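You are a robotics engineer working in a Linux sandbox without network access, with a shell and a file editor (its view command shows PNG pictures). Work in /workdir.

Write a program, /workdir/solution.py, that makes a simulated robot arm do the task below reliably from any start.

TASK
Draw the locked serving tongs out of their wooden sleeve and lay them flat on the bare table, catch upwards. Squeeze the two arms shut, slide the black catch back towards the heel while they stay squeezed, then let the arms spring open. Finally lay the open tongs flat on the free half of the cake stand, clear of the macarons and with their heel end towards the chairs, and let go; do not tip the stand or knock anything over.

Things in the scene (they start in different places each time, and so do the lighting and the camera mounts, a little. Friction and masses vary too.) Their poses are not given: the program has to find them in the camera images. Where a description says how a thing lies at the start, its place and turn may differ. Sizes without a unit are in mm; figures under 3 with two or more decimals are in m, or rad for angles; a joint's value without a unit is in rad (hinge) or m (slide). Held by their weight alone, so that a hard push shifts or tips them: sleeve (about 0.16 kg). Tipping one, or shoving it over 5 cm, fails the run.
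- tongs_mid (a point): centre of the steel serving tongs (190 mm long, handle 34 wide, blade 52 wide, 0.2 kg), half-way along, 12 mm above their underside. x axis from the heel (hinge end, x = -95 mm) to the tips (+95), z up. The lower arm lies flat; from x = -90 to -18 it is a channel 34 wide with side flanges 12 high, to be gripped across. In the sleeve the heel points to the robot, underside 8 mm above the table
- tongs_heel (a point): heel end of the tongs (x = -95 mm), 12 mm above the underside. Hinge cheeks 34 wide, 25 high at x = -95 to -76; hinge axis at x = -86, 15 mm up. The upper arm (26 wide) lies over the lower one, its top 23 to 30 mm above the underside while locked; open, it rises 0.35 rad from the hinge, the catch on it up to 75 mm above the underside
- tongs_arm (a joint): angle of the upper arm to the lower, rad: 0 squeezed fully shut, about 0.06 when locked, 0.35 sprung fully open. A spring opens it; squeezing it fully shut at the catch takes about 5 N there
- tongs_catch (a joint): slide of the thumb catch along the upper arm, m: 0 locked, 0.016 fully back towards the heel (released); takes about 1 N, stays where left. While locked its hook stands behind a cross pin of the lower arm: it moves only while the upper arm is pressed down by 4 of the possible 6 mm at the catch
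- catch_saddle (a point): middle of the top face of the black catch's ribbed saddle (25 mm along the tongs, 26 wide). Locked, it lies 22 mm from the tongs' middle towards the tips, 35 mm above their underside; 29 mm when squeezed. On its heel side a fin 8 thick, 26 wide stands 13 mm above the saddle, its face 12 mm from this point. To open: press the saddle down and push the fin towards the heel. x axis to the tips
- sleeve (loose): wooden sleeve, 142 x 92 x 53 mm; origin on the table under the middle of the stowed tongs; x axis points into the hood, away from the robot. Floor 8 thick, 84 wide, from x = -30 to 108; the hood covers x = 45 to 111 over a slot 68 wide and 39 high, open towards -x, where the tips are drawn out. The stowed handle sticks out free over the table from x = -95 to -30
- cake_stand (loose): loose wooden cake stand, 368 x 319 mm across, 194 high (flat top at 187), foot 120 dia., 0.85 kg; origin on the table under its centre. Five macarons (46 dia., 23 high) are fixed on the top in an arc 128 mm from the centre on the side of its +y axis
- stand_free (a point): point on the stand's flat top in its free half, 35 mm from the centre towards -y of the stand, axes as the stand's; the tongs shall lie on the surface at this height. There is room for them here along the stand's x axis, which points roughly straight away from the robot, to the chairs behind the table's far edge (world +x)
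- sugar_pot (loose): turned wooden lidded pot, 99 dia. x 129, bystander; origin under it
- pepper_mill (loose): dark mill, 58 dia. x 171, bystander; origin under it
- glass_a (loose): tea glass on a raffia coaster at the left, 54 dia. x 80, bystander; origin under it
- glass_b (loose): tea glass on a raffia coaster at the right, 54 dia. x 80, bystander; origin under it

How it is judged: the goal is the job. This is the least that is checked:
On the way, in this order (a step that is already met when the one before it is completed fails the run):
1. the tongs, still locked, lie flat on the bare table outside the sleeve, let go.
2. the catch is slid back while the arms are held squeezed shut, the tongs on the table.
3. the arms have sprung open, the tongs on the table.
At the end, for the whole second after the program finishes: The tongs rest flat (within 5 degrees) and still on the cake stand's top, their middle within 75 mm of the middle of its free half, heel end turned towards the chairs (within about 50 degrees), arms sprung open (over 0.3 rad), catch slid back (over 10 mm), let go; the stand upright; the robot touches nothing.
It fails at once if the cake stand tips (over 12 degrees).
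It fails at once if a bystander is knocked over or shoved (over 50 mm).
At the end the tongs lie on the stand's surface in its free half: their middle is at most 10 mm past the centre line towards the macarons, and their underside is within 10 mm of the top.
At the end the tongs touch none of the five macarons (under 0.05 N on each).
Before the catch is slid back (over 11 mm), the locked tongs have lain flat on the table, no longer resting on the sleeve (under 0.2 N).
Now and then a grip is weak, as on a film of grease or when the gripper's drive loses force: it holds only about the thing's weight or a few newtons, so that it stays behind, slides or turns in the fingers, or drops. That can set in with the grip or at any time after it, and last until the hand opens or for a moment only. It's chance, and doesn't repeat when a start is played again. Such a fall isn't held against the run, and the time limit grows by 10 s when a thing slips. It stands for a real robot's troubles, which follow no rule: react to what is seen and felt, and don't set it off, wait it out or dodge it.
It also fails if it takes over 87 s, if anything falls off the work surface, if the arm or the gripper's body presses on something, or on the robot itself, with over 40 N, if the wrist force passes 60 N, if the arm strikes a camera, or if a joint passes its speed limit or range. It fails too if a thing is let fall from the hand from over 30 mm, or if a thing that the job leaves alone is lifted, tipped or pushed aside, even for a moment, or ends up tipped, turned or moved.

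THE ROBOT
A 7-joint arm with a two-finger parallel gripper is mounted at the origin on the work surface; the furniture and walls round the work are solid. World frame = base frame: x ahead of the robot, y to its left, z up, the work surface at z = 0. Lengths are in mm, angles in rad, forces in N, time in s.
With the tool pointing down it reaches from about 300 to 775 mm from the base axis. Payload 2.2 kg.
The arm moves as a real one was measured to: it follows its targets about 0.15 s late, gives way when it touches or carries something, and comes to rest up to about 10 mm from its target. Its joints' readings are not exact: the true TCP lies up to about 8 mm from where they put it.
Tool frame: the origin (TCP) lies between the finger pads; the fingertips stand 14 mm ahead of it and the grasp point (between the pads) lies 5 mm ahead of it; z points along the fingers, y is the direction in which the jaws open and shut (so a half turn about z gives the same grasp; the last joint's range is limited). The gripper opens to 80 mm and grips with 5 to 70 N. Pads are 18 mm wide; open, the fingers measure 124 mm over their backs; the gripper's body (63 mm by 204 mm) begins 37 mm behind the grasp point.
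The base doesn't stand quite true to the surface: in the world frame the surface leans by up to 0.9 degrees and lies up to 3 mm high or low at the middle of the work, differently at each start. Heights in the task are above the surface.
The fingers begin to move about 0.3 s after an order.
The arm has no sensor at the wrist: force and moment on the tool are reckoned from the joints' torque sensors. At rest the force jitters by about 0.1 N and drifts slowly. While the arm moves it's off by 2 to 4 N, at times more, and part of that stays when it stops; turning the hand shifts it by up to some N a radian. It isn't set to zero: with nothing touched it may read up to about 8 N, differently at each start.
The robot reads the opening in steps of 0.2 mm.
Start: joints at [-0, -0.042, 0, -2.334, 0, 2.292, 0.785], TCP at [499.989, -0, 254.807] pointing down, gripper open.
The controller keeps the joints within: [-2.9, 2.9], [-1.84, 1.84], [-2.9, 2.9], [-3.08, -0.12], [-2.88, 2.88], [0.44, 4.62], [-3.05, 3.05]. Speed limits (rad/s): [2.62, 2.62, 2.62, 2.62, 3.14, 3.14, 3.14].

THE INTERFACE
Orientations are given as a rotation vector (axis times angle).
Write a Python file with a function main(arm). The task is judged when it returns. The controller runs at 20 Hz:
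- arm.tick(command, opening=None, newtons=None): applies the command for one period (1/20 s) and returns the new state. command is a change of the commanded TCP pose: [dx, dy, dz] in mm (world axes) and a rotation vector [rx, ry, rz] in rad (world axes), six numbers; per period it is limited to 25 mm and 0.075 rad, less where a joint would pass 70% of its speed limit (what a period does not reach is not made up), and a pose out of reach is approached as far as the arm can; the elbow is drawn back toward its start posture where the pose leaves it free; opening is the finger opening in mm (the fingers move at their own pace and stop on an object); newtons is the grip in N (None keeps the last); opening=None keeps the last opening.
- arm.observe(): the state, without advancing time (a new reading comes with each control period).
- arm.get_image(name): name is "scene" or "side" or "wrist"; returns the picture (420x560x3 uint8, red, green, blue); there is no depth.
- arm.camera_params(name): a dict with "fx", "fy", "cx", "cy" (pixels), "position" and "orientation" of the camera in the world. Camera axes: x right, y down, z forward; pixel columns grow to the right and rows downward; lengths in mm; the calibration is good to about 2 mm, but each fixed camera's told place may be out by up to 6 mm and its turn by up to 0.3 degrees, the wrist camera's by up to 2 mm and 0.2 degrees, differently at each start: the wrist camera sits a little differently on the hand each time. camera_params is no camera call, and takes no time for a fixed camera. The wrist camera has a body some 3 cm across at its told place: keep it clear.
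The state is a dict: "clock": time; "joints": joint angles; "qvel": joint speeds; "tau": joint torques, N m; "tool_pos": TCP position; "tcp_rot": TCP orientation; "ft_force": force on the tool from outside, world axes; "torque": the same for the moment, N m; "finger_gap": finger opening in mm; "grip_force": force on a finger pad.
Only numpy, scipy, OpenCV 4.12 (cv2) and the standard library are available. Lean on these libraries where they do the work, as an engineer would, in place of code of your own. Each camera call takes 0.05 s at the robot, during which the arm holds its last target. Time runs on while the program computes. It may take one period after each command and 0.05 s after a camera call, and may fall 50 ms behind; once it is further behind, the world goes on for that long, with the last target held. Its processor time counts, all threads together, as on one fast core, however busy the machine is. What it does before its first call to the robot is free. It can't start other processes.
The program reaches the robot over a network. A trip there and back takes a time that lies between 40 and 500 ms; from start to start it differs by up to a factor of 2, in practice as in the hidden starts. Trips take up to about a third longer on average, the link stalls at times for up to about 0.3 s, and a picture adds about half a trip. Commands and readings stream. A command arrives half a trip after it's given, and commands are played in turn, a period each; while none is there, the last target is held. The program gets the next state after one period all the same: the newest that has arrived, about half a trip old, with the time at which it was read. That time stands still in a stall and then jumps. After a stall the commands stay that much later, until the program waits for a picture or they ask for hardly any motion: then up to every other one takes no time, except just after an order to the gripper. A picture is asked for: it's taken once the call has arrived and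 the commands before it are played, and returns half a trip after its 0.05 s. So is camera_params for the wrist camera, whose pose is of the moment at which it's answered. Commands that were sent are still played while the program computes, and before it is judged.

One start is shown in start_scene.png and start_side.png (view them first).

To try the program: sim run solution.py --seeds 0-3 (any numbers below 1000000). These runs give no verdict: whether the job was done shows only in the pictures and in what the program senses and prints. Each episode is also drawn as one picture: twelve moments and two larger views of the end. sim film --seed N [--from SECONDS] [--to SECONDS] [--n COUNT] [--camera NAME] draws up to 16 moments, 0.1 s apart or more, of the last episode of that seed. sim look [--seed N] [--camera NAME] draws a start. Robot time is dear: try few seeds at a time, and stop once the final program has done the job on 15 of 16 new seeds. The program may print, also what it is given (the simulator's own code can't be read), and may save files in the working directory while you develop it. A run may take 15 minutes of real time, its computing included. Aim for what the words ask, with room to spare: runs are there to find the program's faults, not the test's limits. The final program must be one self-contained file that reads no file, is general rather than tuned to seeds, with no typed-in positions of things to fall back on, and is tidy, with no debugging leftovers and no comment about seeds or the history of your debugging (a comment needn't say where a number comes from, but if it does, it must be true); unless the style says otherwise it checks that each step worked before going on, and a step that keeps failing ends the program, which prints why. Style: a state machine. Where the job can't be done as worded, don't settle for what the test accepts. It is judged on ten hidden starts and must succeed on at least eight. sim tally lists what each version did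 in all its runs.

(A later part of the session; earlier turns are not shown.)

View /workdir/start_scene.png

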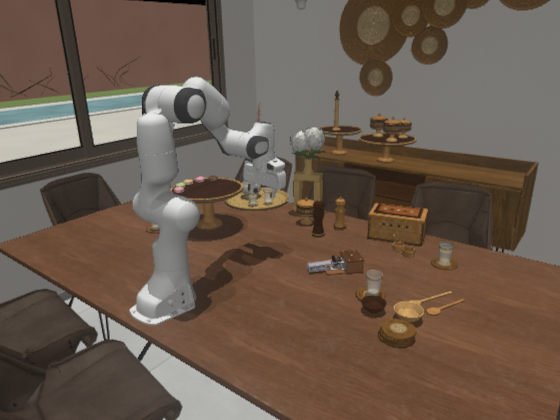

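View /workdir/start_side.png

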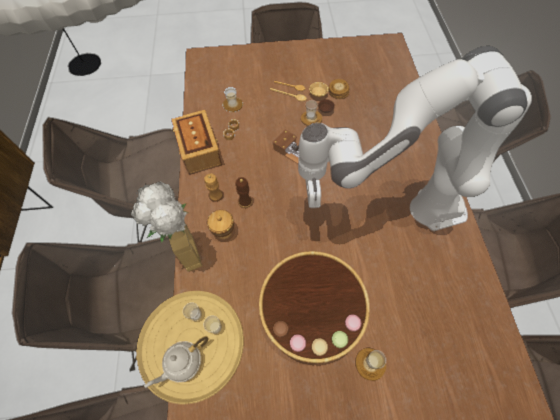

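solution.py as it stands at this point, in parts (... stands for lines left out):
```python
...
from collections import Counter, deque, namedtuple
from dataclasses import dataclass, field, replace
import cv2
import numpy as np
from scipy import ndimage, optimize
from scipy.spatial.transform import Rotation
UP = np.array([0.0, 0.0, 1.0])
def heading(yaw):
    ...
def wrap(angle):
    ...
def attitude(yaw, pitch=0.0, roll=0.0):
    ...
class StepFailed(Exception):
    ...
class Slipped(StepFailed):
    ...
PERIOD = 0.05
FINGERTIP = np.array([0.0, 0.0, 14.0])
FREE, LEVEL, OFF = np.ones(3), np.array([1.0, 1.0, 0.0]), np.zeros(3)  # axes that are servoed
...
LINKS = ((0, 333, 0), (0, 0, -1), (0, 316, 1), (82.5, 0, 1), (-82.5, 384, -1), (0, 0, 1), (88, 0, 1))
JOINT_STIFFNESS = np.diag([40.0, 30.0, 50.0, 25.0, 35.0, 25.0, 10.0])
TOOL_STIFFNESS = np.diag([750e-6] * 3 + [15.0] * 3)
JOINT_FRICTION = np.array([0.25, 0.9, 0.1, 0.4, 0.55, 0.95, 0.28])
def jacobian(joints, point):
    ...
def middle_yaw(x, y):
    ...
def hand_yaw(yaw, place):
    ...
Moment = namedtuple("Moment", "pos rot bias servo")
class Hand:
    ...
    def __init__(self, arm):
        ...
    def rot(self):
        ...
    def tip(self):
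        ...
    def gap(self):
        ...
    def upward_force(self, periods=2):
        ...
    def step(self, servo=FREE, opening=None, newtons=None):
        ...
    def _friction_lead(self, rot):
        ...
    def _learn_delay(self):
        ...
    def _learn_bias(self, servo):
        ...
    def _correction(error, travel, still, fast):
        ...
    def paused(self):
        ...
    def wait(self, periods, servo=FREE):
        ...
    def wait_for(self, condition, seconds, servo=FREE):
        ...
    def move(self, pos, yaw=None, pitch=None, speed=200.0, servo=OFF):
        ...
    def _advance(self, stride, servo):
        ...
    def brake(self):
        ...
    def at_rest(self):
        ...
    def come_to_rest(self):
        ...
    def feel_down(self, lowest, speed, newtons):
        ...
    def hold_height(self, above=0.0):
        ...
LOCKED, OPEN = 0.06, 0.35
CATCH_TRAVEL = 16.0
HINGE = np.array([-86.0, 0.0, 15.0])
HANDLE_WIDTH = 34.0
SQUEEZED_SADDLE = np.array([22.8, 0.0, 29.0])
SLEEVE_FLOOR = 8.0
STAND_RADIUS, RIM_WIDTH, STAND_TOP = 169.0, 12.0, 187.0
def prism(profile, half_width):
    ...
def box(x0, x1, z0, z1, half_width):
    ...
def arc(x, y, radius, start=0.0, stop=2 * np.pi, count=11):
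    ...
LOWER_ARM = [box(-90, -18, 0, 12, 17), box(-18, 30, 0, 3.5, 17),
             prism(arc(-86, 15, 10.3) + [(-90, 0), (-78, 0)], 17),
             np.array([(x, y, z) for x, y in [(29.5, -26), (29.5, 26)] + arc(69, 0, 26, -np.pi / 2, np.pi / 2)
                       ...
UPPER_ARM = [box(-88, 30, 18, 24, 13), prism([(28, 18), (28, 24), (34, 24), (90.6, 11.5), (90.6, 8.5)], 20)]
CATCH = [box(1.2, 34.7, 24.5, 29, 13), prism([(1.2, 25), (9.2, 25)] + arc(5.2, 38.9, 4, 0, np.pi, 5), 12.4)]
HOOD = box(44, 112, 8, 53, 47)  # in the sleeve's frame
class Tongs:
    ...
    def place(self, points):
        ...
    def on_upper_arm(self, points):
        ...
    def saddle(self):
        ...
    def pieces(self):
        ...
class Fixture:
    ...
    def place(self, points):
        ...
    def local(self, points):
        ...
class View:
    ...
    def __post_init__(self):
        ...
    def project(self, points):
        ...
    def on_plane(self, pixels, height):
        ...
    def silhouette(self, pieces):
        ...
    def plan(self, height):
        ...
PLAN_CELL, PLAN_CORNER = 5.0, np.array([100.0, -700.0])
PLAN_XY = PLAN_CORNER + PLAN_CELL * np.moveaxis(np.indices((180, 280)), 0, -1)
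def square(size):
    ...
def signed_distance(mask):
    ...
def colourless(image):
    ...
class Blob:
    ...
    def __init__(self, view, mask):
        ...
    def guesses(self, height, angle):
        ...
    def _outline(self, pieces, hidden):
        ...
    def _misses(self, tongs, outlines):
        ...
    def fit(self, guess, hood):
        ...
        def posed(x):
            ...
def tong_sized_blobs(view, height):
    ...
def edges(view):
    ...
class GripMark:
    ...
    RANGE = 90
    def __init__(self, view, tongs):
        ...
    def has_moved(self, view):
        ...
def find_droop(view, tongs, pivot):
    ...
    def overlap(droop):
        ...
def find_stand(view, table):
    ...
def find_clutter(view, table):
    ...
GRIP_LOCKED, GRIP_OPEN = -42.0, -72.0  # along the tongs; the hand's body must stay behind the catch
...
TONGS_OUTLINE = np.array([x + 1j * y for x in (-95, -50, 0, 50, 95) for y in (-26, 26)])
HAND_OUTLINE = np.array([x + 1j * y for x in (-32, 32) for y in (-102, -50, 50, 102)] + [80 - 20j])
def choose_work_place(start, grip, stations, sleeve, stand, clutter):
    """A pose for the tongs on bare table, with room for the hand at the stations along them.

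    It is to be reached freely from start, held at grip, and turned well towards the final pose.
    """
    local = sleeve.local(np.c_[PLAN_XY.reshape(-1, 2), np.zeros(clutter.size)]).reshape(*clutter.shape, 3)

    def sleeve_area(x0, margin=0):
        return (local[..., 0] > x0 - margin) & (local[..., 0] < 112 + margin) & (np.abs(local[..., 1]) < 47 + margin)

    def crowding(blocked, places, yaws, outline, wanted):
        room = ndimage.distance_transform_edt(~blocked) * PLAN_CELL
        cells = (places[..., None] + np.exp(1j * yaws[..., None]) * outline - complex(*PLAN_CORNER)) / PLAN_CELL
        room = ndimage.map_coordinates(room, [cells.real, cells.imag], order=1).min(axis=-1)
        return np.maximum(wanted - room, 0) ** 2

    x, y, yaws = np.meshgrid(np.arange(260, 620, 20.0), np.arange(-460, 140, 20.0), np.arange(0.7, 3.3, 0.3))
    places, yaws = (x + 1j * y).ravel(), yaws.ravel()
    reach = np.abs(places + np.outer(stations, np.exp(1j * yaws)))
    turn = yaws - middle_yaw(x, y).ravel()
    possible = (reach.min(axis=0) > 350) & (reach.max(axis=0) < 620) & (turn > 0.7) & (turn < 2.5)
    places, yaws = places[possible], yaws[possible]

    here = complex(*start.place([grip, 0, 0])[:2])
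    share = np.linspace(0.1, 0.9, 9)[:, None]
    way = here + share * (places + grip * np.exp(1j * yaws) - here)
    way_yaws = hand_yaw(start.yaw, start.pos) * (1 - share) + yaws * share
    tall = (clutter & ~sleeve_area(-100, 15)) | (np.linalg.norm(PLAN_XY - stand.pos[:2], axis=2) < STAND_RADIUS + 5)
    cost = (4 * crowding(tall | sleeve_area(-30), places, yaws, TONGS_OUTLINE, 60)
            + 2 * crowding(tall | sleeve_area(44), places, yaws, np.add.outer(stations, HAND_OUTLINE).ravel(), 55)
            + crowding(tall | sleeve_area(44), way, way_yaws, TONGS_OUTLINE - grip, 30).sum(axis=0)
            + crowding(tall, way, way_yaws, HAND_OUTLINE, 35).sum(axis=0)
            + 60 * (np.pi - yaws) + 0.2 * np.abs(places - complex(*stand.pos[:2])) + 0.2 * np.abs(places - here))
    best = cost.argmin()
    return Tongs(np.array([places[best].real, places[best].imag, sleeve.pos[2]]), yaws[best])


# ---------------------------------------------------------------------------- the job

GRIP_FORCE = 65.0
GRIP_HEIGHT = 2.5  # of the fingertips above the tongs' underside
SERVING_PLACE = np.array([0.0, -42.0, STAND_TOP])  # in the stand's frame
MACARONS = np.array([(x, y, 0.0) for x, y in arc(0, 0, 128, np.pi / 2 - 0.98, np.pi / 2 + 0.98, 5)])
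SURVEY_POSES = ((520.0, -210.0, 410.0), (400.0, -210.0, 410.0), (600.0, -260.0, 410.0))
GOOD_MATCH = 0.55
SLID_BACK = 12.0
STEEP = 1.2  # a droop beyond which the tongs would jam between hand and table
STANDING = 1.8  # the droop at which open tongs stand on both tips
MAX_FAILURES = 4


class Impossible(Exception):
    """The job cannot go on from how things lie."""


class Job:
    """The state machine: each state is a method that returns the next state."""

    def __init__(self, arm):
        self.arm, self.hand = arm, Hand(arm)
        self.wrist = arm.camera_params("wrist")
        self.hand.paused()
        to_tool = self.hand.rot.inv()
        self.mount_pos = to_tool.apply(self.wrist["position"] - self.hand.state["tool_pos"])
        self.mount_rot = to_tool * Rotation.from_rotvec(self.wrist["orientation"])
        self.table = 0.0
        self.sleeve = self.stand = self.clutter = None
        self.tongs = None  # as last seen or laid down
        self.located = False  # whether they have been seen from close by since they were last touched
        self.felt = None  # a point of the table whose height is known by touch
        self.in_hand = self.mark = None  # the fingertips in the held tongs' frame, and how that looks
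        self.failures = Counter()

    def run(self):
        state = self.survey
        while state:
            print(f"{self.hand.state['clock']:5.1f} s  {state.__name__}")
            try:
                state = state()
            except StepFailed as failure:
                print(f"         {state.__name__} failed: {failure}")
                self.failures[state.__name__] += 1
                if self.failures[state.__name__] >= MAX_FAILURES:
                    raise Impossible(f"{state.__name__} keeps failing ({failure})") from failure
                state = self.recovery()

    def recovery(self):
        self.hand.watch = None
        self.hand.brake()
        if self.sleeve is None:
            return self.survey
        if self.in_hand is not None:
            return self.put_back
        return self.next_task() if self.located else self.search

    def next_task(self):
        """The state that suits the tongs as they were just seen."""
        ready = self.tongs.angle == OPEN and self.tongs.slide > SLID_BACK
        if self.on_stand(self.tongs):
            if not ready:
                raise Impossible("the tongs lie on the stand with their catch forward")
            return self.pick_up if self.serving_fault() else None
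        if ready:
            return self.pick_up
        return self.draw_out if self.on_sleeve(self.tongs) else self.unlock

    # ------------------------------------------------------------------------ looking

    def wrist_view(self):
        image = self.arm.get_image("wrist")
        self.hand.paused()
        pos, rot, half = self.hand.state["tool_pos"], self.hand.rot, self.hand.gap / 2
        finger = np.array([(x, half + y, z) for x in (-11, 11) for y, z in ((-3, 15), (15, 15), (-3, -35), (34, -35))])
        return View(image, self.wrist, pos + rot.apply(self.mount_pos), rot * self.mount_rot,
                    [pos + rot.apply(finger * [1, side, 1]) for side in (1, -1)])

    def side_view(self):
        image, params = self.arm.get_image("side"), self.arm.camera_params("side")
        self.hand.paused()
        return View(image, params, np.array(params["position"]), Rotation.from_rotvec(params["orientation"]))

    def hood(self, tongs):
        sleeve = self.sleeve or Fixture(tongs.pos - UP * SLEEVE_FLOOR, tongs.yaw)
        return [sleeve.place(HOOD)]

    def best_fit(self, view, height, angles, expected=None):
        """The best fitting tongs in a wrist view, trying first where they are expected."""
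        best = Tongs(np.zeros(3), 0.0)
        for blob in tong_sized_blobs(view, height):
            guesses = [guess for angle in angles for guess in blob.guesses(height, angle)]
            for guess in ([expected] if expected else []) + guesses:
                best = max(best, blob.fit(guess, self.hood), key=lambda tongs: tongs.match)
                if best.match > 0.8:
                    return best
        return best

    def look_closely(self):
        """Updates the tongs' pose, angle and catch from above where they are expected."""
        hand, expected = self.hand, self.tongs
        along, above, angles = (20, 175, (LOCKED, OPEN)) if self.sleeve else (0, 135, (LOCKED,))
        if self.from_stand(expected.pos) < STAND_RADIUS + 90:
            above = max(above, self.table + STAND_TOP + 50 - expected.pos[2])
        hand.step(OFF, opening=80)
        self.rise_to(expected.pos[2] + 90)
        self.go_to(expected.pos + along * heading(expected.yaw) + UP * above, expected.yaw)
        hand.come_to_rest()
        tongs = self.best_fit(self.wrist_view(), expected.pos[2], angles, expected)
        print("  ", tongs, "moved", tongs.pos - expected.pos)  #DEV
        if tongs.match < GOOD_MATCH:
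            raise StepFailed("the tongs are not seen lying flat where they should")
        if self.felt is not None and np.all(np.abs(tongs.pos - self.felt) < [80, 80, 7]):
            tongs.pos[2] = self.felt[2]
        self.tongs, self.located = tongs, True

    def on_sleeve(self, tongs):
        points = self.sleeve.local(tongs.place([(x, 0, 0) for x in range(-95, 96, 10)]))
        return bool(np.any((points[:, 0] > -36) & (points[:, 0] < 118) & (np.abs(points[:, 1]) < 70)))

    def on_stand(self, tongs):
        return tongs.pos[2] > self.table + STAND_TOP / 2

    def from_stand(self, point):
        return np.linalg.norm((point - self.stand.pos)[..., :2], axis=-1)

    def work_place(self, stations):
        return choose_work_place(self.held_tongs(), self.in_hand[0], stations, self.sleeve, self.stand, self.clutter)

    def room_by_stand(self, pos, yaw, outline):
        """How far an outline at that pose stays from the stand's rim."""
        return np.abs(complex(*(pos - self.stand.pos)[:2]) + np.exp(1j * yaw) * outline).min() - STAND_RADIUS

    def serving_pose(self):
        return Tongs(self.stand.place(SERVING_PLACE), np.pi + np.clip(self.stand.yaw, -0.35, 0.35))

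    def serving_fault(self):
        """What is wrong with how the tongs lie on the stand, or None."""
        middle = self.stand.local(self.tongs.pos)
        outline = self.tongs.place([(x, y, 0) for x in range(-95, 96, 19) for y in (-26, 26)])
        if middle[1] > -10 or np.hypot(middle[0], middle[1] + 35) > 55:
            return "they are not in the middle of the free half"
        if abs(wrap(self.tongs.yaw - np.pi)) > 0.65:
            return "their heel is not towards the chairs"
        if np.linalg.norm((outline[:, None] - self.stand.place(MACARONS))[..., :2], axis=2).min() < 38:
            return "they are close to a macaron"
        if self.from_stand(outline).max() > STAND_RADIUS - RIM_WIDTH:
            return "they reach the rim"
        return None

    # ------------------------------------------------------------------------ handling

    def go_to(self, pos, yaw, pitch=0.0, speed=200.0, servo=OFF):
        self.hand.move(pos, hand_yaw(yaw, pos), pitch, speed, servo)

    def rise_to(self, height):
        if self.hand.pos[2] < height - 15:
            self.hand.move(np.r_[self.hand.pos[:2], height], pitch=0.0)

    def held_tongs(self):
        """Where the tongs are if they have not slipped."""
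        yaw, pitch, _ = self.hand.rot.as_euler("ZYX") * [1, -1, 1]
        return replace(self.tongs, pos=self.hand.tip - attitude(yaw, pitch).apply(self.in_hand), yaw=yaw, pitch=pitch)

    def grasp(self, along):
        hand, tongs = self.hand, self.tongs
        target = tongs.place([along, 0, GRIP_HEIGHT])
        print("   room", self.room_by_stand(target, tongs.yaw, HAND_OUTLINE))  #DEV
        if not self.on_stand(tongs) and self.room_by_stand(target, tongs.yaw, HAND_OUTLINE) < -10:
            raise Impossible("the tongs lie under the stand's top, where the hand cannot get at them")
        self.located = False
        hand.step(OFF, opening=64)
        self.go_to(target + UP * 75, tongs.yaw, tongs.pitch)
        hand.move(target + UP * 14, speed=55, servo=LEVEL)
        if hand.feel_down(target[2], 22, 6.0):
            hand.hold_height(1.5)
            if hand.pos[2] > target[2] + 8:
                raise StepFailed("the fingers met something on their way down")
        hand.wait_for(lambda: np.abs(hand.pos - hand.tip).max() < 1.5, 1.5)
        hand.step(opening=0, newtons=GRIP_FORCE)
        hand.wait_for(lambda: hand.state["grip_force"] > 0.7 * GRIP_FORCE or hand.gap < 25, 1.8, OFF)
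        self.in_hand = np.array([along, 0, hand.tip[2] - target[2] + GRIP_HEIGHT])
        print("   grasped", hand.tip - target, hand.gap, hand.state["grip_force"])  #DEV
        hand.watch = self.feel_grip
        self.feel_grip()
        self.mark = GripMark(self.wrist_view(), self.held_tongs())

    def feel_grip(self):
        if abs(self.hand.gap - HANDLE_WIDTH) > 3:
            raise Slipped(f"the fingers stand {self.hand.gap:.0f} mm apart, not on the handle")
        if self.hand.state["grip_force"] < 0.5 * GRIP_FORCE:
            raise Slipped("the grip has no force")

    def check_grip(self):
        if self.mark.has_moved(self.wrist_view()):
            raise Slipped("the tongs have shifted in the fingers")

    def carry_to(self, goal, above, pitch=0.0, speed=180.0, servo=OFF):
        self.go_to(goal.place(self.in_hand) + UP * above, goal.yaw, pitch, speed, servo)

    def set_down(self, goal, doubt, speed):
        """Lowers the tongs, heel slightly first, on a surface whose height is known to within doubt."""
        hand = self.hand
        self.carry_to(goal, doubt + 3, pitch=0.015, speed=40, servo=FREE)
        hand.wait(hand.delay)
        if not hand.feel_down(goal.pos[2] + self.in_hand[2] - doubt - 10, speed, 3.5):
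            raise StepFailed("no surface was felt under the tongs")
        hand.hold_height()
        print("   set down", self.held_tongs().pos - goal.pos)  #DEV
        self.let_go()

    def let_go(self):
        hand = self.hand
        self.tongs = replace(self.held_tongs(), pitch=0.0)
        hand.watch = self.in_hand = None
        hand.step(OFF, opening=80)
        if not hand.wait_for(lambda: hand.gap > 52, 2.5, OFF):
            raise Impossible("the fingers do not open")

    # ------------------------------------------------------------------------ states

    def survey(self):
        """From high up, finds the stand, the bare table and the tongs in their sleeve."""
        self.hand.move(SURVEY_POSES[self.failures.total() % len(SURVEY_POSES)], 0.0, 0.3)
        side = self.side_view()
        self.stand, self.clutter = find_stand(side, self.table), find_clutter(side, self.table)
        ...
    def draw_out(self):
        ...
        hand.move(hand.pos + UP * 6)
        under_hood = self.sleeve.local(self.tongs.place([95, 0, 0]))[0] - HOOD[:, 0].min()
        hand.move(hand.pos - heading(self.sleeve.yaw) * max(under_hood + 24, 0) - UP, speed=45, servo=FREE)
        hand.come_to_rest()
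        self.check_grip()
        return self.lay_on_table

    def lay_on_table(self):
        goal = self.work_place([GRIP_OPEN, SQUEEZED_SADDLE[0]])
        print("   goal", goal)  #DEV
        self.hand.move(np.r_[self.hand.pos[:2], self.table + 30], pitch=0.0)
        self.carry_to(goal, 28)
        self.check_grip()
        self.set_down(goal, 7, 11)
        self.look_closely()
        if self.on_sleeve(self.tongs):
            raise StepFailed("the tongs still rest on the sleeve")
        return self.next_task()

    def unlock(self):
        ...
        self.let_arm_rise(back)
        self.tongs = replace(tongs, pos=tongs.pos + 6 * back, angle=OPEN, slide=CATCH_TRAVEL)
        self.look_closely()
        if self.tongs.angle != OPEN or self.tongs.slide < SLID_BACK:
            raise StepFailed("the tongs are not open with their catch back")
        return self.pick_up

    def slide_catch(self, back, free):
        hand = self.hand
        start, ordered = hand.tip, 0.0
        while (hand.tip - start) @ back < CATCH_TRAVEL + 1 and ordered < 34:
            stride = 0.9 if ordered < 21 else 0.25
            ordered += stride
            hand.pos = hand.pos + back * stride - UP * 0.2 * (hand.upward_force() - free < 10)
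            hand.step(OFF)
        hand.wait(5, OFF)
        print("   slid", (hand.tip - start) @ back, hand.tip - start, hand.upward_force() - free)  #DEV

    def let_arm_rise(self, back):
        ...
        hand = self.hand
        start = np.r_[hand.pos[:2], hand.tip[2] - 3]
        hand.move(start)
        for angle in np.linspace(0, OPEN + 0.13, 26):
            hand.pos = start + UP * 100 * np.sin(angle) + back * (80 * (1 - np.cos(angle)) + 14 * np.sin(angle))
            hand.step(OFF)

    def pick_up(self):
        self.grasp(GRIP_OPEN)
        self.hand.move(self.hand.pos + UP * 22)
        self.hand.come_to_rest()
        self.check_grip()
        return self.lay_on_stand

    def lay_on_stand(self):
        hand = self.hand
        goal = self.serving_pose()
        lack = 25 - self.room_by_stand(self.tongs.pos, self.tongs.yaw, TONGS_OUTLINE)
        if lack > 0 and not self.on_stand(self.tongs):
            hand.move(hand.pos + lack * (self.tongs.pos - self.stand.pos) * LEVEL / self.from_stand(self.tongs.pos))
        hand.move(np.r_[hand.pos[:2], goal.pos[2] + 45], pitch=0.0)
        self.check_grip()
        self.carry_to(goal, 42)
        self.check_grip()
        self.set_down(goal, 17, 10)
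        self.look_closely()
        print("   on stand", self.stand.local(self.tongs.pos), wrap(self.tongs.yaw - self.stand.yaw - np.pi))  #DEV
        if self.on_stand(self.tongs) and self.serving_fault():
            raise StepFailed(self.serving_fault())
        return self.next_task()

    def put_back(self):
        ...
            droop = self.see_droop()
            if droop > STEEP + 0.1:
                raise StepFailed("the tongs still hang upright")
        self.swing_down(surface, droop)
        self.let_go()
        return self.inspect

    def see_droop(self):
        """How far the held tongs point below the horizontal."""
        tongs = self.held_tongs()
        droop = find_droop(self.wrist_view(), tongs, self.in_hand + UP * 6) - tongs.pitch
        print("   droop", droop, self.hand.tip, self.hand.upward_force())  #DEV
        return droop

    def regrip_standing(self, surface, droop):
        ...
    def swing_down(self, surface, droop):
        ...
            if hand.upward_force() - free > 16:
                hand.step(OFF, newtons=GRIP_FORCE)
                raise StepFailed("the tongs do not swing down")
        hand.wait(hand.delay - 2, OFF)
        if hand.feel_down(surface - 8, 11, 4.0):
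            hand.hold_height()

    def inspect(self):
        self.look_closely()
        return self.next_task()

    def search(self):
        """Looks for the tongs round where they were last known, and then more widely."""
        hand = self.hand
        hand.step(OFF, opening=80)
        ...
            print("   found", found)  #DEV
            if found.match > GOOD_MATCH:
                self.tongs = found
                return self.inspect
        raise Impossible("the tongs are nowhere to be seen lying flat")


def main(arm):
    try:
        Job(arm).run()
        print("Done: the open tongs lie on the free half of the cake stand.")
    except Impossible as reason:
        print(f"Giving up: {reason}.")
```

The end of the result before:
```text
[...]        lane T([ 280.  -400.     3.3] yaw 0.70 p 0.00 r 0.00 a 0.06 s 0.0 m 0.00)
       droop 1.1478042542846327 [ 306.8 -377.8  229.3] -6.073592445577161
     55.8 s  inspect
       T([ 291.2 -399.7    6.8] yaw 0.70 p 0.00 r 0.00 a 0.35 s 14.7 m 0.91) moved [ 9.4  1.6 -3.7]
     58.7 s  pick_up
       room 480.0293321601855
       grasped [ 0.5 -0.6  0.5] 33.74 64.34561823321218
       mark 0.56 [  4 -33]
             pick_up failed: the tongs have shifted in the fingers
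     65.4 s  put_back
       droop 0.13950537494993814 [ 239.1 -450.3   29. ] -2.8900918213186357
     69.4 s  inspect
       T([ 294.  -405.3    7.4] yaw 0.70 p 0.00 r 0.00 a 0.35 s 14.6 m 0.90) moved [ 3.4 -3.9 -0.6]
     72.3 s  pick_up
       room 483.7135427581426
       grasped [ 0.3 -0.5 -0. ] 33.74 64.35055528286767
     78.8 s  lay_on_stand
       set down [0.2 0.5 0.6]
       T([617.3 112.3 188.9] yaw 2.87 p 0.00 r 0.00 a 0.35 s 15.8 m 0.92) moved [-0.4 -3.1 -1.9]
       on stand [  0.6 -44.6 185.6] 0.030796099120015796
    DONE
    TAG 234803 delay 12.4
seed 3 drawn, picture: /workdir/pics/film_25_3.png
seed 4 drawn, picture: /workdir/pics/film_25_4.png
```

```bash
cd /workdir; rm hook.py; python3 - <<'E'
s=open('solution.py').read()
def rep(a,b):
    global s
    assert s.count(a)==1,(s.count(a),a)
    s=s.replace(a,b)
rep('''        print("   droop", droop, self.hand.tip, self.hand.upward_force())  #DEV
        return droop
''','''        height = (self.hand.tip[2] - self.table) / (95 - self.in_hand[0])
        return min(droop, np.arcsin(max(height, 0)) + 0.1) if height < 0.85 else droop
''')
rep("state = self.recovery()","state = self.recovery(state)")
rep("def recovery(self):",'def recovery(self, failed):\n        """The state to go on with after a failed one."""')
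rep("        return self.next_task() if self.located else self.search\n","        if self.located:\n            return self.next_task()\n        return self.search if failed == self.inspect else self.inspect\n")
rep("np.array([0.0, -42.0, STAND_TOP])  # in the stand's frame","np.array([-14.0, -40.0, STAND_TOP])  # in the stand's frame; puts the grip nearly over the foot")
rep('''        Job(arm).run()
        print("Done: the open tongs lie on the free half of the cake stand.")
''','''        job.run()
        x, y, _ = job.stand.local(job.tongs.pos)
        print(f"Done: the open tongs lie at ({x:.0f}, {y:.0f}) mm on the stand, catch {job.tongs.slide:.0f} mm back.")
''')
rep("def main(arm):\n","def main(arm):\n    job = Job(arm)\n")
s=''.join(l for l in s.splitlines(True) if '#DEV' not in l)
# helpers belong with the handling methods, not among the states
def cut(a,b):
    global s
    i=s.index(a);j=s.index(b);t=s[i:j];s=s[:i]+s[j:];return t
h=cut('    def slide_catch(','    def pick_up(')+cut('    def see_droop(','    def inspect(')
rep("    # ------------------------------------------------------------------------ states\n",h+"    # ------------------------------------------------------------------------ states\n")
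rep("    def lay_on_table(self):\n",'    def lay_on_table(self):\n        """Carries the locked tongs low to a free place, turning them most of the way round."""\n')
rep("    def pick_up(self):\n",'    def pick_up(self):\n        """Grips the open tongs at the heel and tests the grip with a short lift."""\n')
rep("    def lay_on_stand(self):\n",'    def lay_on_stand(self):\n        """Lifts the tongs over the rim, sets them on the free half and checks how they lie."""\n')
rep("    def inspect(self):\n",'    def inspect(self):\n        """After a mishap, sees how the tongs lie and takes up the job from there."""\n')
rep("    def slide_catch(self, back, free):\n",'    def slide_catch(self, back, free):\n        """Drags the catch towards the heel, keeping the upward force well above free."""\n')
rep("    def grasp(self, along):\n",'    def grasp(self, along):\n        """Grips the lower arm across, that far along the tongs, and starts watching the grip."""\n')
open('solution.py','w').write(s)
E
sed -n '/^# -* the job/,$p' solution.py; awk 'length>120' solution.py; python3 -c "import solution"; wc -l solution.py
```

```text
# ---------------------------------------------------------------------------- the job

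GRIP_FORCE = 65.0
GRIP_HEIGHT = 2.5  # of the fingertips above the tongs' underside
SERVING_PLACE = np.array([-14.0, -40.0, STAND_TOP])  # in the stand's frame; puts the grip nearly over the foot
MACARONS = np.array([(x, y, 0.0) for x, y in arc(0, 0, 128, np.pi / 2 - 0.98, np.pi / 2 + 0.98, 5)])
SURVEY_POSES = ((520.0, -210.0, 410.0), (400.0, -210.0, 410.0), (600.0, -260.0, 410.0))
GOOD_MATCH = 0.55
SLID_BACK = 12.0
STEEP = 1.2  # a droop beyond which the tongs would jam between hand and table
STANDING = 1.8  # the droop at which open tongs stand on both tips
MAX_FAILURES = 4


class Impossible(Exception):
    """The job cannot go on from how things lie."""


class Job:
    """The state machine: each state is a method that returns the next state."""

    def __init__(self, arm):
        self.arm, self.hand = arm, Hand(arm)
        self.wrist = arm.camera_params("wrist")
        self.hand.paused()
        to_tool = self.hand.rot.inv()
        self.mount_pos = to_tool.apply(self.wrist["position"] - self.hand.state["tool_pos"])
        self.mount_rot = to_tool * Rotation.from_rotvec(self.wrist["orientation"])
        self.table = 0.0
        self.sleeve = self.stand = self.clutter = None
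        self.tongs = None  # as last seen or laid down
        self.located = False  # whether they have been seen from close by since they were last touched
        self.felt = None  # a point of the table whose height is known by touch
        self.in_hand = self.mark = None  # the fingertips in the held tongs' frame, and how that looks
        self.failures = Counter()

    def run(self):
        state = self.survey
        while state:
            print(f"{self.hand.state['clock']:5.1f} s  {state.__name__}")
            try:
                state = state()
            except StepFailed as failure:
                print(f"         {state.__name__} failed: {failure}")
                self.failures[state.__name__] += 1
                if self.failures[state.__name__] >= MAX_FAILURES:
                    raise Impossible(f"{state.__name__} keeps failing ({failure})") from failure
                state = self.recovery(state)

    def recovery(self, failed):
        """The state to go on with after a failed one."""
        self.hand.watch = None
        self.hand.brake()
        if self.sleeve is None:
            return self.survey
        if self.in_hand is not None:
            return self.put_back
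        if self.located:
            return self.next_task()
        return self.search if failed == self.inspect else self.inspect

    def next_task(self):
        """The state that suits the tongs as they were just seen."""
        ready = self.tongs.angle == OPEN and self.tongs.slide > SLID_BACK
        if self.on_stand(self.tongs):
            if not ready:
                raise Impossible("the tongs lie on the stand with their catch forward")
            return self.pick_up if self.serving_fault() else None
        if ready:
            return self.pick_up
        return self.draw_out if self.on_sleeve(self.tongs) else self.unlock

    # ------------------------------------------------------------------------ looking

    def wrist_view(self):
        image = self.arm.get_image("wrist")
        self.hand.paused()
        pos, rot, half = self.hand.state["tool_pos"], self.hand.rot, self.hand.gap / 2
        finger = np.array([(x, half + y, z) for x in (-11, 11) for y, z in ((-3, 15), (15, 15), (-3, -35), (34, -35))])
        return View(image, self.wrist, pos + rot.apply(self.mount_pos), rot * self.mount_rot,
                    [pos + rot.apply(finger * [1, side, 1]) for side in (1, -1)])

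    def side_view(self):
        image, params = self.arm.get_image("side"), self.arm.camera_params("side")
        self.hand.paused()
        return View(image, params, np.array(params["position"]), Rotation.from_rotvec(params["orientation"]))

    def hood(self, tongs):
        sleeve = self.sleeve or Fixture(tongs.pos - UP * SLEEVE_FLOOR, tongs.yaw)
        return [sleeve.place(HOOD)]

    def best_fit(self, view, height, angles, expected=None):
        """The best fitting tongs in a wrist view, trying first where they are expected."""
        best = Tongs(np.zeros(3), 0.0)
        for blob in tong_sized_blobs(view, height):
            guesses = [guess for angle in angles for guess in blob.guesses(height, angle)]
            for guess in ([expected] if expected else []) + guesses:
                best = max(best, blob.fit(guess, self.hood), key=lambda tongs: tongs.match)
                if best.match > 0.8:
                    return best
        return best

    def look_closely(self):
        """Updates the tongs' pose, angle and catch from above where they are expected."""
        hand, expected = self.hand, self.tongs
        along, above, angles = (20, 175, (LOCKED, OPEN)) if self.sleeve else (0, 135, (LOCKED,))
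        if self.from_stand(expected.pos) < STAND_RADIUS + 90:
            above = max(above, self.table + STAND_TOP + 50 - expected.pos[2])
        hand.step(OFF, opening=80)
        self.rise_to(expected.pos[2] + 90)
        self.go_to(expected.pos + along * heading(expected.yaw) + UP * above, expected.yaw)
        hand.come_to_rest()
        tongs = self.best_fit(self.wrist_view(), expected.pos[2], angles, expected)
        if tongs.match < GOOD_MATCH:
            raise StepFailed("the tongs are not seen lying flat where they should")
        if self.felt is not None and np.all(np.abs(tongs.pos - self.felt) < [80, 80, 7]):
            tongs.pos[2] = self.felt[2]
        self.tongs, self.located = tongs, True

    def on_sleeve(self, tongs):
        points = self.sleeve.local(tongs.place([(x, 0, 0) for x in range(-95, 96, 10)]))
        return bool(np.any((points[:, 0] > -36) & (points[:, 0] < 118) & (np.abs(points[:, 1]) < 70)))

    def on_stand(self, tongs):
        return tongs.pos[2] > self.table + STAND_TOP / 2

    def from_stand(self, point):
        return np.linalg.norm((point - self.stand.pos)[..., :2], axis=-1)

    def work_place(self, stations):
        return choose_work_place(self.held_tongs(), self.in_hand[0], stations, self.sleeve, self.stand, self.clutter)

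    def room_by_stand(self, pos, yaw, outline):
        """How far an outline at that pose stays from the stand's rim."""
        return np.abs(complex(*(pos - self.stand.pos)[:2]) + np.exp(1j * yaw) * outline).min() - STAND_RADIUS

    def serving_pose(self):
        return Tongs(self.stand.place(SERVING_PLACE), np.pi + np.clip(self.stand.yaw, -0.35, 0.35))

    def serving_fault(self):
        """What is wrong with how the tongs lie on the stand, or None."""
        middle = self.stand.local(self.tongs.pos)
        outline = self.tongs.place([(x, y, 0) for x in range(-95, 96, 19) for y in (-26, 26)])
        if middle[1] > -10 or np.hypot(middle[0], middle[1] + 35) > 55:
            return "they are not in the middle of the free half"
        if abs(wrap(self.tongs.yaw - np.pi)) > 0.65:
            return "their heel is not towards the chairs"
        if np.linalg.norm((outline[:, None] - self.stand.place(MACARONS))[..., :2], axis=2).min() < 38:
            return "they are close to a macaron"
        if self.from_stand(outline).max() > STAND_RADIUS - RIM_WIDTH:
            return "they reach the rim"
        return None

    # ------------------------------------------------------------------------ handling

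    def go_to(self, pos, yaw, pitch=0.0, speed=200.0, servo=OFF):
        self.hand.move(pos, hand_yaw(yaw, pos), pitch, speed, servo)

    def rise_to(self, height):
        if self.hand.pos[2] < height - 15:
            self.hand.move(np.r_[self.hand.pos[:2], height], pitch=0.0)

    def held_tongs(self):
        """Where the tongs are if they have not slipped."""
        yaw, pitch, _ = self.hand.rot.as_euler("ZYX") * [1, -1, 1]
        return replace(self.tongs, pos=self.hand.tip - attitude(yaw, pitch).apply(self.in_hand), yaw=yaw, pitch=pitch)

    def grasp(self, along):
        """Grips the lower arm across, that far along the tongs, and starts watching the grip."""
        hand, tongs = self.hand, self.tongs
        target = tongs.place([along, 0, GRIP_HEIGHT])
        if not self.on_stand(tongs) and self.room_by_stand(target, tongs.yaw, HAND_OUTLINE) < -10:
            raise Impossible("the tongs lie under the stand's top, where the hand cannot get at them")
        self.located = False
        hand.step(OFF, opening=64)
        self.go_to(target + UP * 75, tongs.yaw, tongs.pitch)
        hand.move(target + UP * 14, speed=55, servo=LEVEL)
        if hand.feel_down(target[2], 22, 6.0):
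            hand.hold_height(1.5)
            if hand.pos[2] > target[2] + 8:
                raise StepFailed("the fingers met something on their way down")
        hand.wait_for(lambda: np.abs(hand.pos - hand.tip).max() < 1.5, 1.5)
        hand.step(opening=0, newtons=GRIP_FORCE)
        hand.wait_for(lambda: hand.state["grip_force"] > 0.7 * GRIP_FORCE or hand.gap < 25, 1.8, OFF)
        self.in_hand = np.array([along, 0, hand.tip[2] - target[2] + GRIP_HEIGHT])
        hand.watch = self.feel_grip
        self.feel_grip()
        self.mark = GripMark(self.wrist_view(), self.held_tongs())

    def feel_grip(self):
        if abs(self.hand.gap - HANDLE_WIDTH) > 3:
            raise Slipped(f"the fingers stand {self.hand.gap:.0f} mm apart, not on the handle")
        if self.hand.state["grip_force"] < 0.5 * GRIP_FORCE:
            raise Slipped("the grip has no force")

    def check_grip(self):
        if self.mark.has_moved(self.wrist_view()):
            raise Slipped("the tongs have shifted in the fingers")

    def carry_to(self, goal, above, pitch=0.0, speed=180.0, servo=OFF):
        self.go_to(goal.place(self.in_hand) + UP * above, goal.yaw, pitch, speed, servo)

    def set_down(self, goal, doubt, speed):
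        """Lowers the tongs, heel slightly first, on a surface whose height is known to within doubt."""
        hand = self.hand
        self.carry_to(goal, doubt + 3, pitch=0.015, speed=40, servo=FREE)
        hand.wait(hand.delay)
        if not hand.feel_down(goal.pos[2] + self.in_hand[2] - doubt - 10, speed, 3.5):
            raise StepFailed("no surface was felt under the tongs")
        hand.hold_height()
        self.let_go()

    def let_go(self):
        hand = self.hand
        self.tongs = replace(self.held_tongs(), pitch=0.0)
        hand.watch = self.in_hand = None
        hand.step(OFF, opening=80)
        if not hand.wait_for(lambda: hand.gap > 52, 2.5, OFF):
            raise Impossible("the fingers do not open")

    def slide_catch(self, back, free):
        """Drags the catch towards the heel, keeping the upward force well above free."""
        hand = self.hand
        start, ordered = hand.tip, 0.0
        while (hand.tip - start) @ back < CATCH_TRAVEL + 1 and ordered < 34:
            stride = 0.9 if ordered < 21 else 0.25
            ordered += stride
            hand.pos = hand.pos + back * stride - UP * 0.2 * (hand.upward_force() - free < 10)
            hand.step(OFF)
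        hand.wait(5, OFF)

    def let_arm_rise(self, back):
        """Follows the saddle's arc, so that the fingertips do not rub the catch forward again."""
        hand = self.hand
        start = np.r_[hand.pos[:2], hand.tip[2] - 3]
        hand.move(start)
        for angle in np.linspace(0, OPEN + 0.13, 26):
            hand.pos = start + UP * 100 * np.sin(angle) + back * (80 * (1 - np.cos(angle)) + 14 * np.sin(angle))
            hand.step(OFF)

    def see_droop(self):
        """How far the held tongs point below the horizontal."""
        tongs = self.held_tongs()
        droop = find_droop(self.wrist_view(), tongs, self.in_hand + UP * 6) - tongs.pitch
        height = (self.hand.tip[2] - self.table) / (95 - self.in_hand[0])
        return min(droop, np.arcsin(max(height, 0)) + 0.1) if height < 0.85 else droop

    def regrip_standing(self, surface, droop):
        """Stands freely hanging tongs on both tips and takes a new grip, with which they can be leant back."""
        hand = self.hand
        hanging = surface + 95 - self.in_hand[0]
        hand.move(np.r_[hand.pos[:2], hanging + 18], pitch=max(hand.pitch - max(STANDING - droop, 0), -0.2))
        hand.come_to_rest()
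        if hand.feel_down(hanging - 35, 16, 3.0):
            hand.hold_height(-4)
        hand.step(OFF, newtons=5)
        hand.move(hand.pos, pitch=-0.4)
        hand.step(OFF, opening=HANDLE_WIDTH + 4)
        hand.wait_for(lambda: hand.gap > HANDLE_WIDTH + 1.5, 1.2, OFF)
        hand.step(OFF, opening=0, newtons=GRIP_FORCE)
        if not hand.wait_for(lambda: hand.state["grip_force"] > 0.7 * GRIP_FORCE, 1.5, OFF) or hand.gap < 10:
            raise StepFailed("the standing tongs were not gripped")
        hand.move(hand.pos + UP * 16)
        hand.move(hand.pos, pitch=0.4)
        hand.come_to_rest()

    def swing_down(self, surface, droop):
        """Lands the drooping tips and, with a light grip, swings the heel back and down round them."""
        hand = self.hand
        length, free = 95 - self.in_hand[0], hand.upward_force(5)
        hand.move(np.r_[hand.pos[:2], min(hand.pos[2], surface + length * np.sin(droop) + 8)], speed=80)
        hand.step(OFF, newtons=10)
        start, pitch = hand.pos, hand.pitch
        lean = np.arcsin(np.clip((start[2] - surface) / length, 0.08, np.sin(STEEP)))
        for share in np.linspace(1, 0, 2 + int(lean * 36)):
            angle = 0.08 + share * (lean - 0.08)
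            hand.pos = start - heading(hand.yaw) * length * (np.cos(angle) - np.cos(lean))
            hand.pos[2] = surface + (start[2] - surface) * np.sin(angle) / np.sin(lean)
            hand.pitch = pitch * share
            hand.step(OFF)
            if hand.upward_force() - free > 16:
                hand.step(OFF, newtons=GRIP_FORCE)
                raise StepFailed("the tongs do not swing down")
        hand.wait(hand.delay - 2, OFF)
        if hand.feel_down(surface - 8, 11, 4.0):
            hand.hold_height()

    # ------------------------------------------------------------------------ states

    def survey(self):
        """From high up, finds the stand, the bare table and the tongs in their sleeve."""
        self.hand.move(SURVEY_POSES[self.failures.total() % len(SURVEY_POSES)], 0.0, 0.3)
        side = self.side_view()
        self.stand, self.clutter = find_stand(side, self.table), find_clutter(side, self.table)
        self.tongs = self.best_fit(self.wrist_view(), self.table + SLEEVE_FLOOR, (LOCKED,))
        if self.tongs.match < 0.7 * GOOD_MATCH:
            raise StepFailed("the tongs are not to be seen")
        self.look_closely()
        self.sleeve = Fixture(self.tongs.pos - UP * SLEEVE_FLOOR, self.tongs.yaw)
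        self.table = self.stand.pos[2] = self.sleeve.pos[2]
        return self.draw_out

    def draw_out(self):
        """Grips the handle, takes the weight off the sleeve and pulls the tips out of the hood."""
        hand = self.hand
        self.grasp(GRIP_LOCKED)
        hand.move(hand.pos + UP * 6)
        under_hood = self.sleeve.local(self.tongs.place([95, 0, 0]))[0] - HOOD[:, 0].min()
        hand.move(hand.pos - heading(self.sleeve.yaw) * max(under_hood + 24, 0) - UP, speed=45, servo=FREE)
        hand.come_to_rest()
        self.check_grip()
        return self.lay_on_table

    def lay_on_table(self):
        """Carries the locked tongs low to a free place, turning them most of the way round."""
        goal = self.work_place([GRIP_OPEN, SQUEEZED_SADDLE[0]])
        self.hand.move(np.r_[self.hand.pos[:2], self.table + 30], pitch=0.0)
        self.carry_to(goal, 28)
        self.check_grip()
        self.set_down(goal, 7, 11)
        self.look_closely()
        if self.on_sleeve(self.tongs):
            raise StepFailed("the tongs still rest on the sleeve")
        return self.next_task()

    def unlock(self):
        """Squeezes the arms with the fingertips on the saddle, slides it back and lets them rise."""
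        hand, tongs = self.hand, self.tongs
        self.located = False
        hand.step(OFF, opening=0, newtons=40)
        saddle = tongs.saddle() + [4, 0, 0]
        self.go_to(tongs.place(saddle) + UP * 30, tongs.yaw, speed=110)
        hand.come_to_rest()
        closer = self.best_fit(self.wrist_view(), tongs.pos[2], (), tongs)
        if closer.match > GOOD_MATCH and np.linalg.norm(closer.pos - tongs.pos) < 10:
            tongs = closer
        hand.move(tongs.place(saddle) + UP * 14, speed=20, servo=LEVEL)
        hand.wait_for(lambda: np.abs(hand.pos - hand.tip)[:2].max() < 1.5 and hand.gap < 3, 1.2, LEVEL)
        free = hand.upward_force(5)
        squeezed = tongs.pos[2] + SQUEEZED_SADDLE[2]
        if not hand.feel_down(squeezed - 25, 15, 9.0):
            raise StepFailed("the catch was not felt")
        hand.wait(4, OFF)
        if tongs.angle == LOCKED and abs(hand.tip[2] - squeezed) > 6:
            raise StepFailed("the fingertips did not land on the saddle")
        if tongs.angle == LOCKED:
            self.felt = hand.tip - UP * SQUEEZED_SADDLE[2]
        back = -heading(tongs.yaw)
        self.slide_catch(back, free)
        self.let_arm_rise(back)
        self.tongs = replace(tongs, pos=tongs.pos + 6 * back, angle=OPEN, slide=CATCH_TRAVEL)
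        self.look_closely()
        if self.tongs.angle != OPEN or self.tongs.slide < SLID_BACK:
            raise StepFailed("the tongs are not open with their catch back")
        return self.pick_up

    def pick_up(self):
        """Grips the open tongs at the heel and tests the grip with a short lift."""
        self.grasp(GRIP_OPEN)
        self.hand.move(self.hand.pos + UP * 22)
        self.hand.come_to_rest()
        self.check_grip()
        return self.lay_on_stand

    def lay_on_stand(self):
        """Lifts the tongs over the rim, sets them on the free half and checks how they lie."""
        hand = self.hand
        goal = self.serving_pose()
        lack = 25 - self.room_by_stand(self.tongs.pos, self.tongs.yaw, TONGS_OUTLINE)
        if lack > 0 and not self.on_stand(self.tongs):
            hand.move(hand.pos + lack * (self.tongs.pos - self.stand.pos) * LEVEL / self.from_stand(self.tongs.pos))
        hand.move(np.r_[hand.pos[:2], goal.pos[2] + 45], pitch=0.0)
        self.check_grip()
        self.carry_to(goal, 42)
        self.check_grip()
        self.set_down(goal, 17, 10)
        self.look_closely()
        if self.on_stand(self.tongs) and self.serving_fault():
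            raise StepFailed(self.serving_fault())
        return self.next_task()

    def put_back(self):
        """After a slip, lays down whatever is still in the fingers and finds the tongs again."""
        hand = self.hand
        hand.come_to_rest()
        high = hand.pos[2] > self.table + 70
        if hand.gap < 10:
            self.let_go()
            self.tongs.pos[2] = self.table
            return self.search if high else self.inspect
        droop = self.see_droop()
        surface = self.table
        if high and self.from_stand(hand.pos) < STAND_RADIUS - 20 and droop < 0.6:
            surface += STAND_TOP
            self.carry_to(self.serving_pose(), hand.pos[2] - surface - self.in_hand[2])
        elif high:
            start = self.in_hand[0] + (95 - self.in_hand[0]) * (1 - np.cos(min(droop, STEEP)))
            lane = self.work_place([GRIP_OPEN, start + 60 * (droop > STEEP)])
            pitch = np.clip(hand.pitch + droop - STEEP + 0.15, 0, 1.0)
            self.rise_to(self.table + STAND_TOP + 50)
            self.go_to(np.r_[lane.place([start, 0, 0])[:2], hand.pos[2]], lane.yaw, pitch, speed=150)
            hand.come_to_rest()
            droop = self.see_droop()
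        if droop > STEEP + 0.1:
            self.regrip_standing(surface, droop)
            droop = self.see_droop()
            if droop > STEEP + 0.1:
                raise StepFailed("the tongs still hang upright")
        self.swing_down(surface, droop)
        self.let_go()
        return self.inspect

    def inspect(self):
        """After a mishap, sees how the tongs lie and takes up the job from there."""
        self.look_closely()
        return self.next_task()

    def search(self):
        """Looks for the tongs round where they were last known, and then more widely."""
        hand = self.hand
        hand.step(OFF, opening=80)
        self.rise_to(self.table + (STAND_TOP + 110 if self.from_stand(hand.pos) < 330 else 200))
        last = self.tongs.pos[:2]
        for place in (last, (last + self.stand.pos[:2]) / 2, *[pose[:2] for pose in SURVEY_POSES]):
            place = np.multiply(place, np.clip(np.hypot(*place), 380, 600) / np.hypot(*place))
            self.go_to(np.r_[place, 410.0], hand.yaw, 0.15)
            hand.come_to_rest()
            view = self.wrist_view()
            found = max((self.best_fit(view, self.table + height, (LOCKED, OPEN)) for height in (0, STAND_TOP)),
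                        key=lambda tongs: tongs.match)
            if found.match > GOOD_MATCH:
                self.tongs = found
                return self.inspect
        raise Impossible("the tongs are nowhere to be seen lying flat")


def main(arm):
    job = Job(arm)
    try:
        job.run()
        x, y, _ = job.stand.local(job.tongs.pos)
        print(f"Done: the open tongs lie at ({x:.0f}, {y:.0f}) mm on the stand, catch {job.tongs.slide:.0f} mm back.")
    except Impossible as reason:
        print(f"Giving up: {reason}.")
1002 solution.py
```

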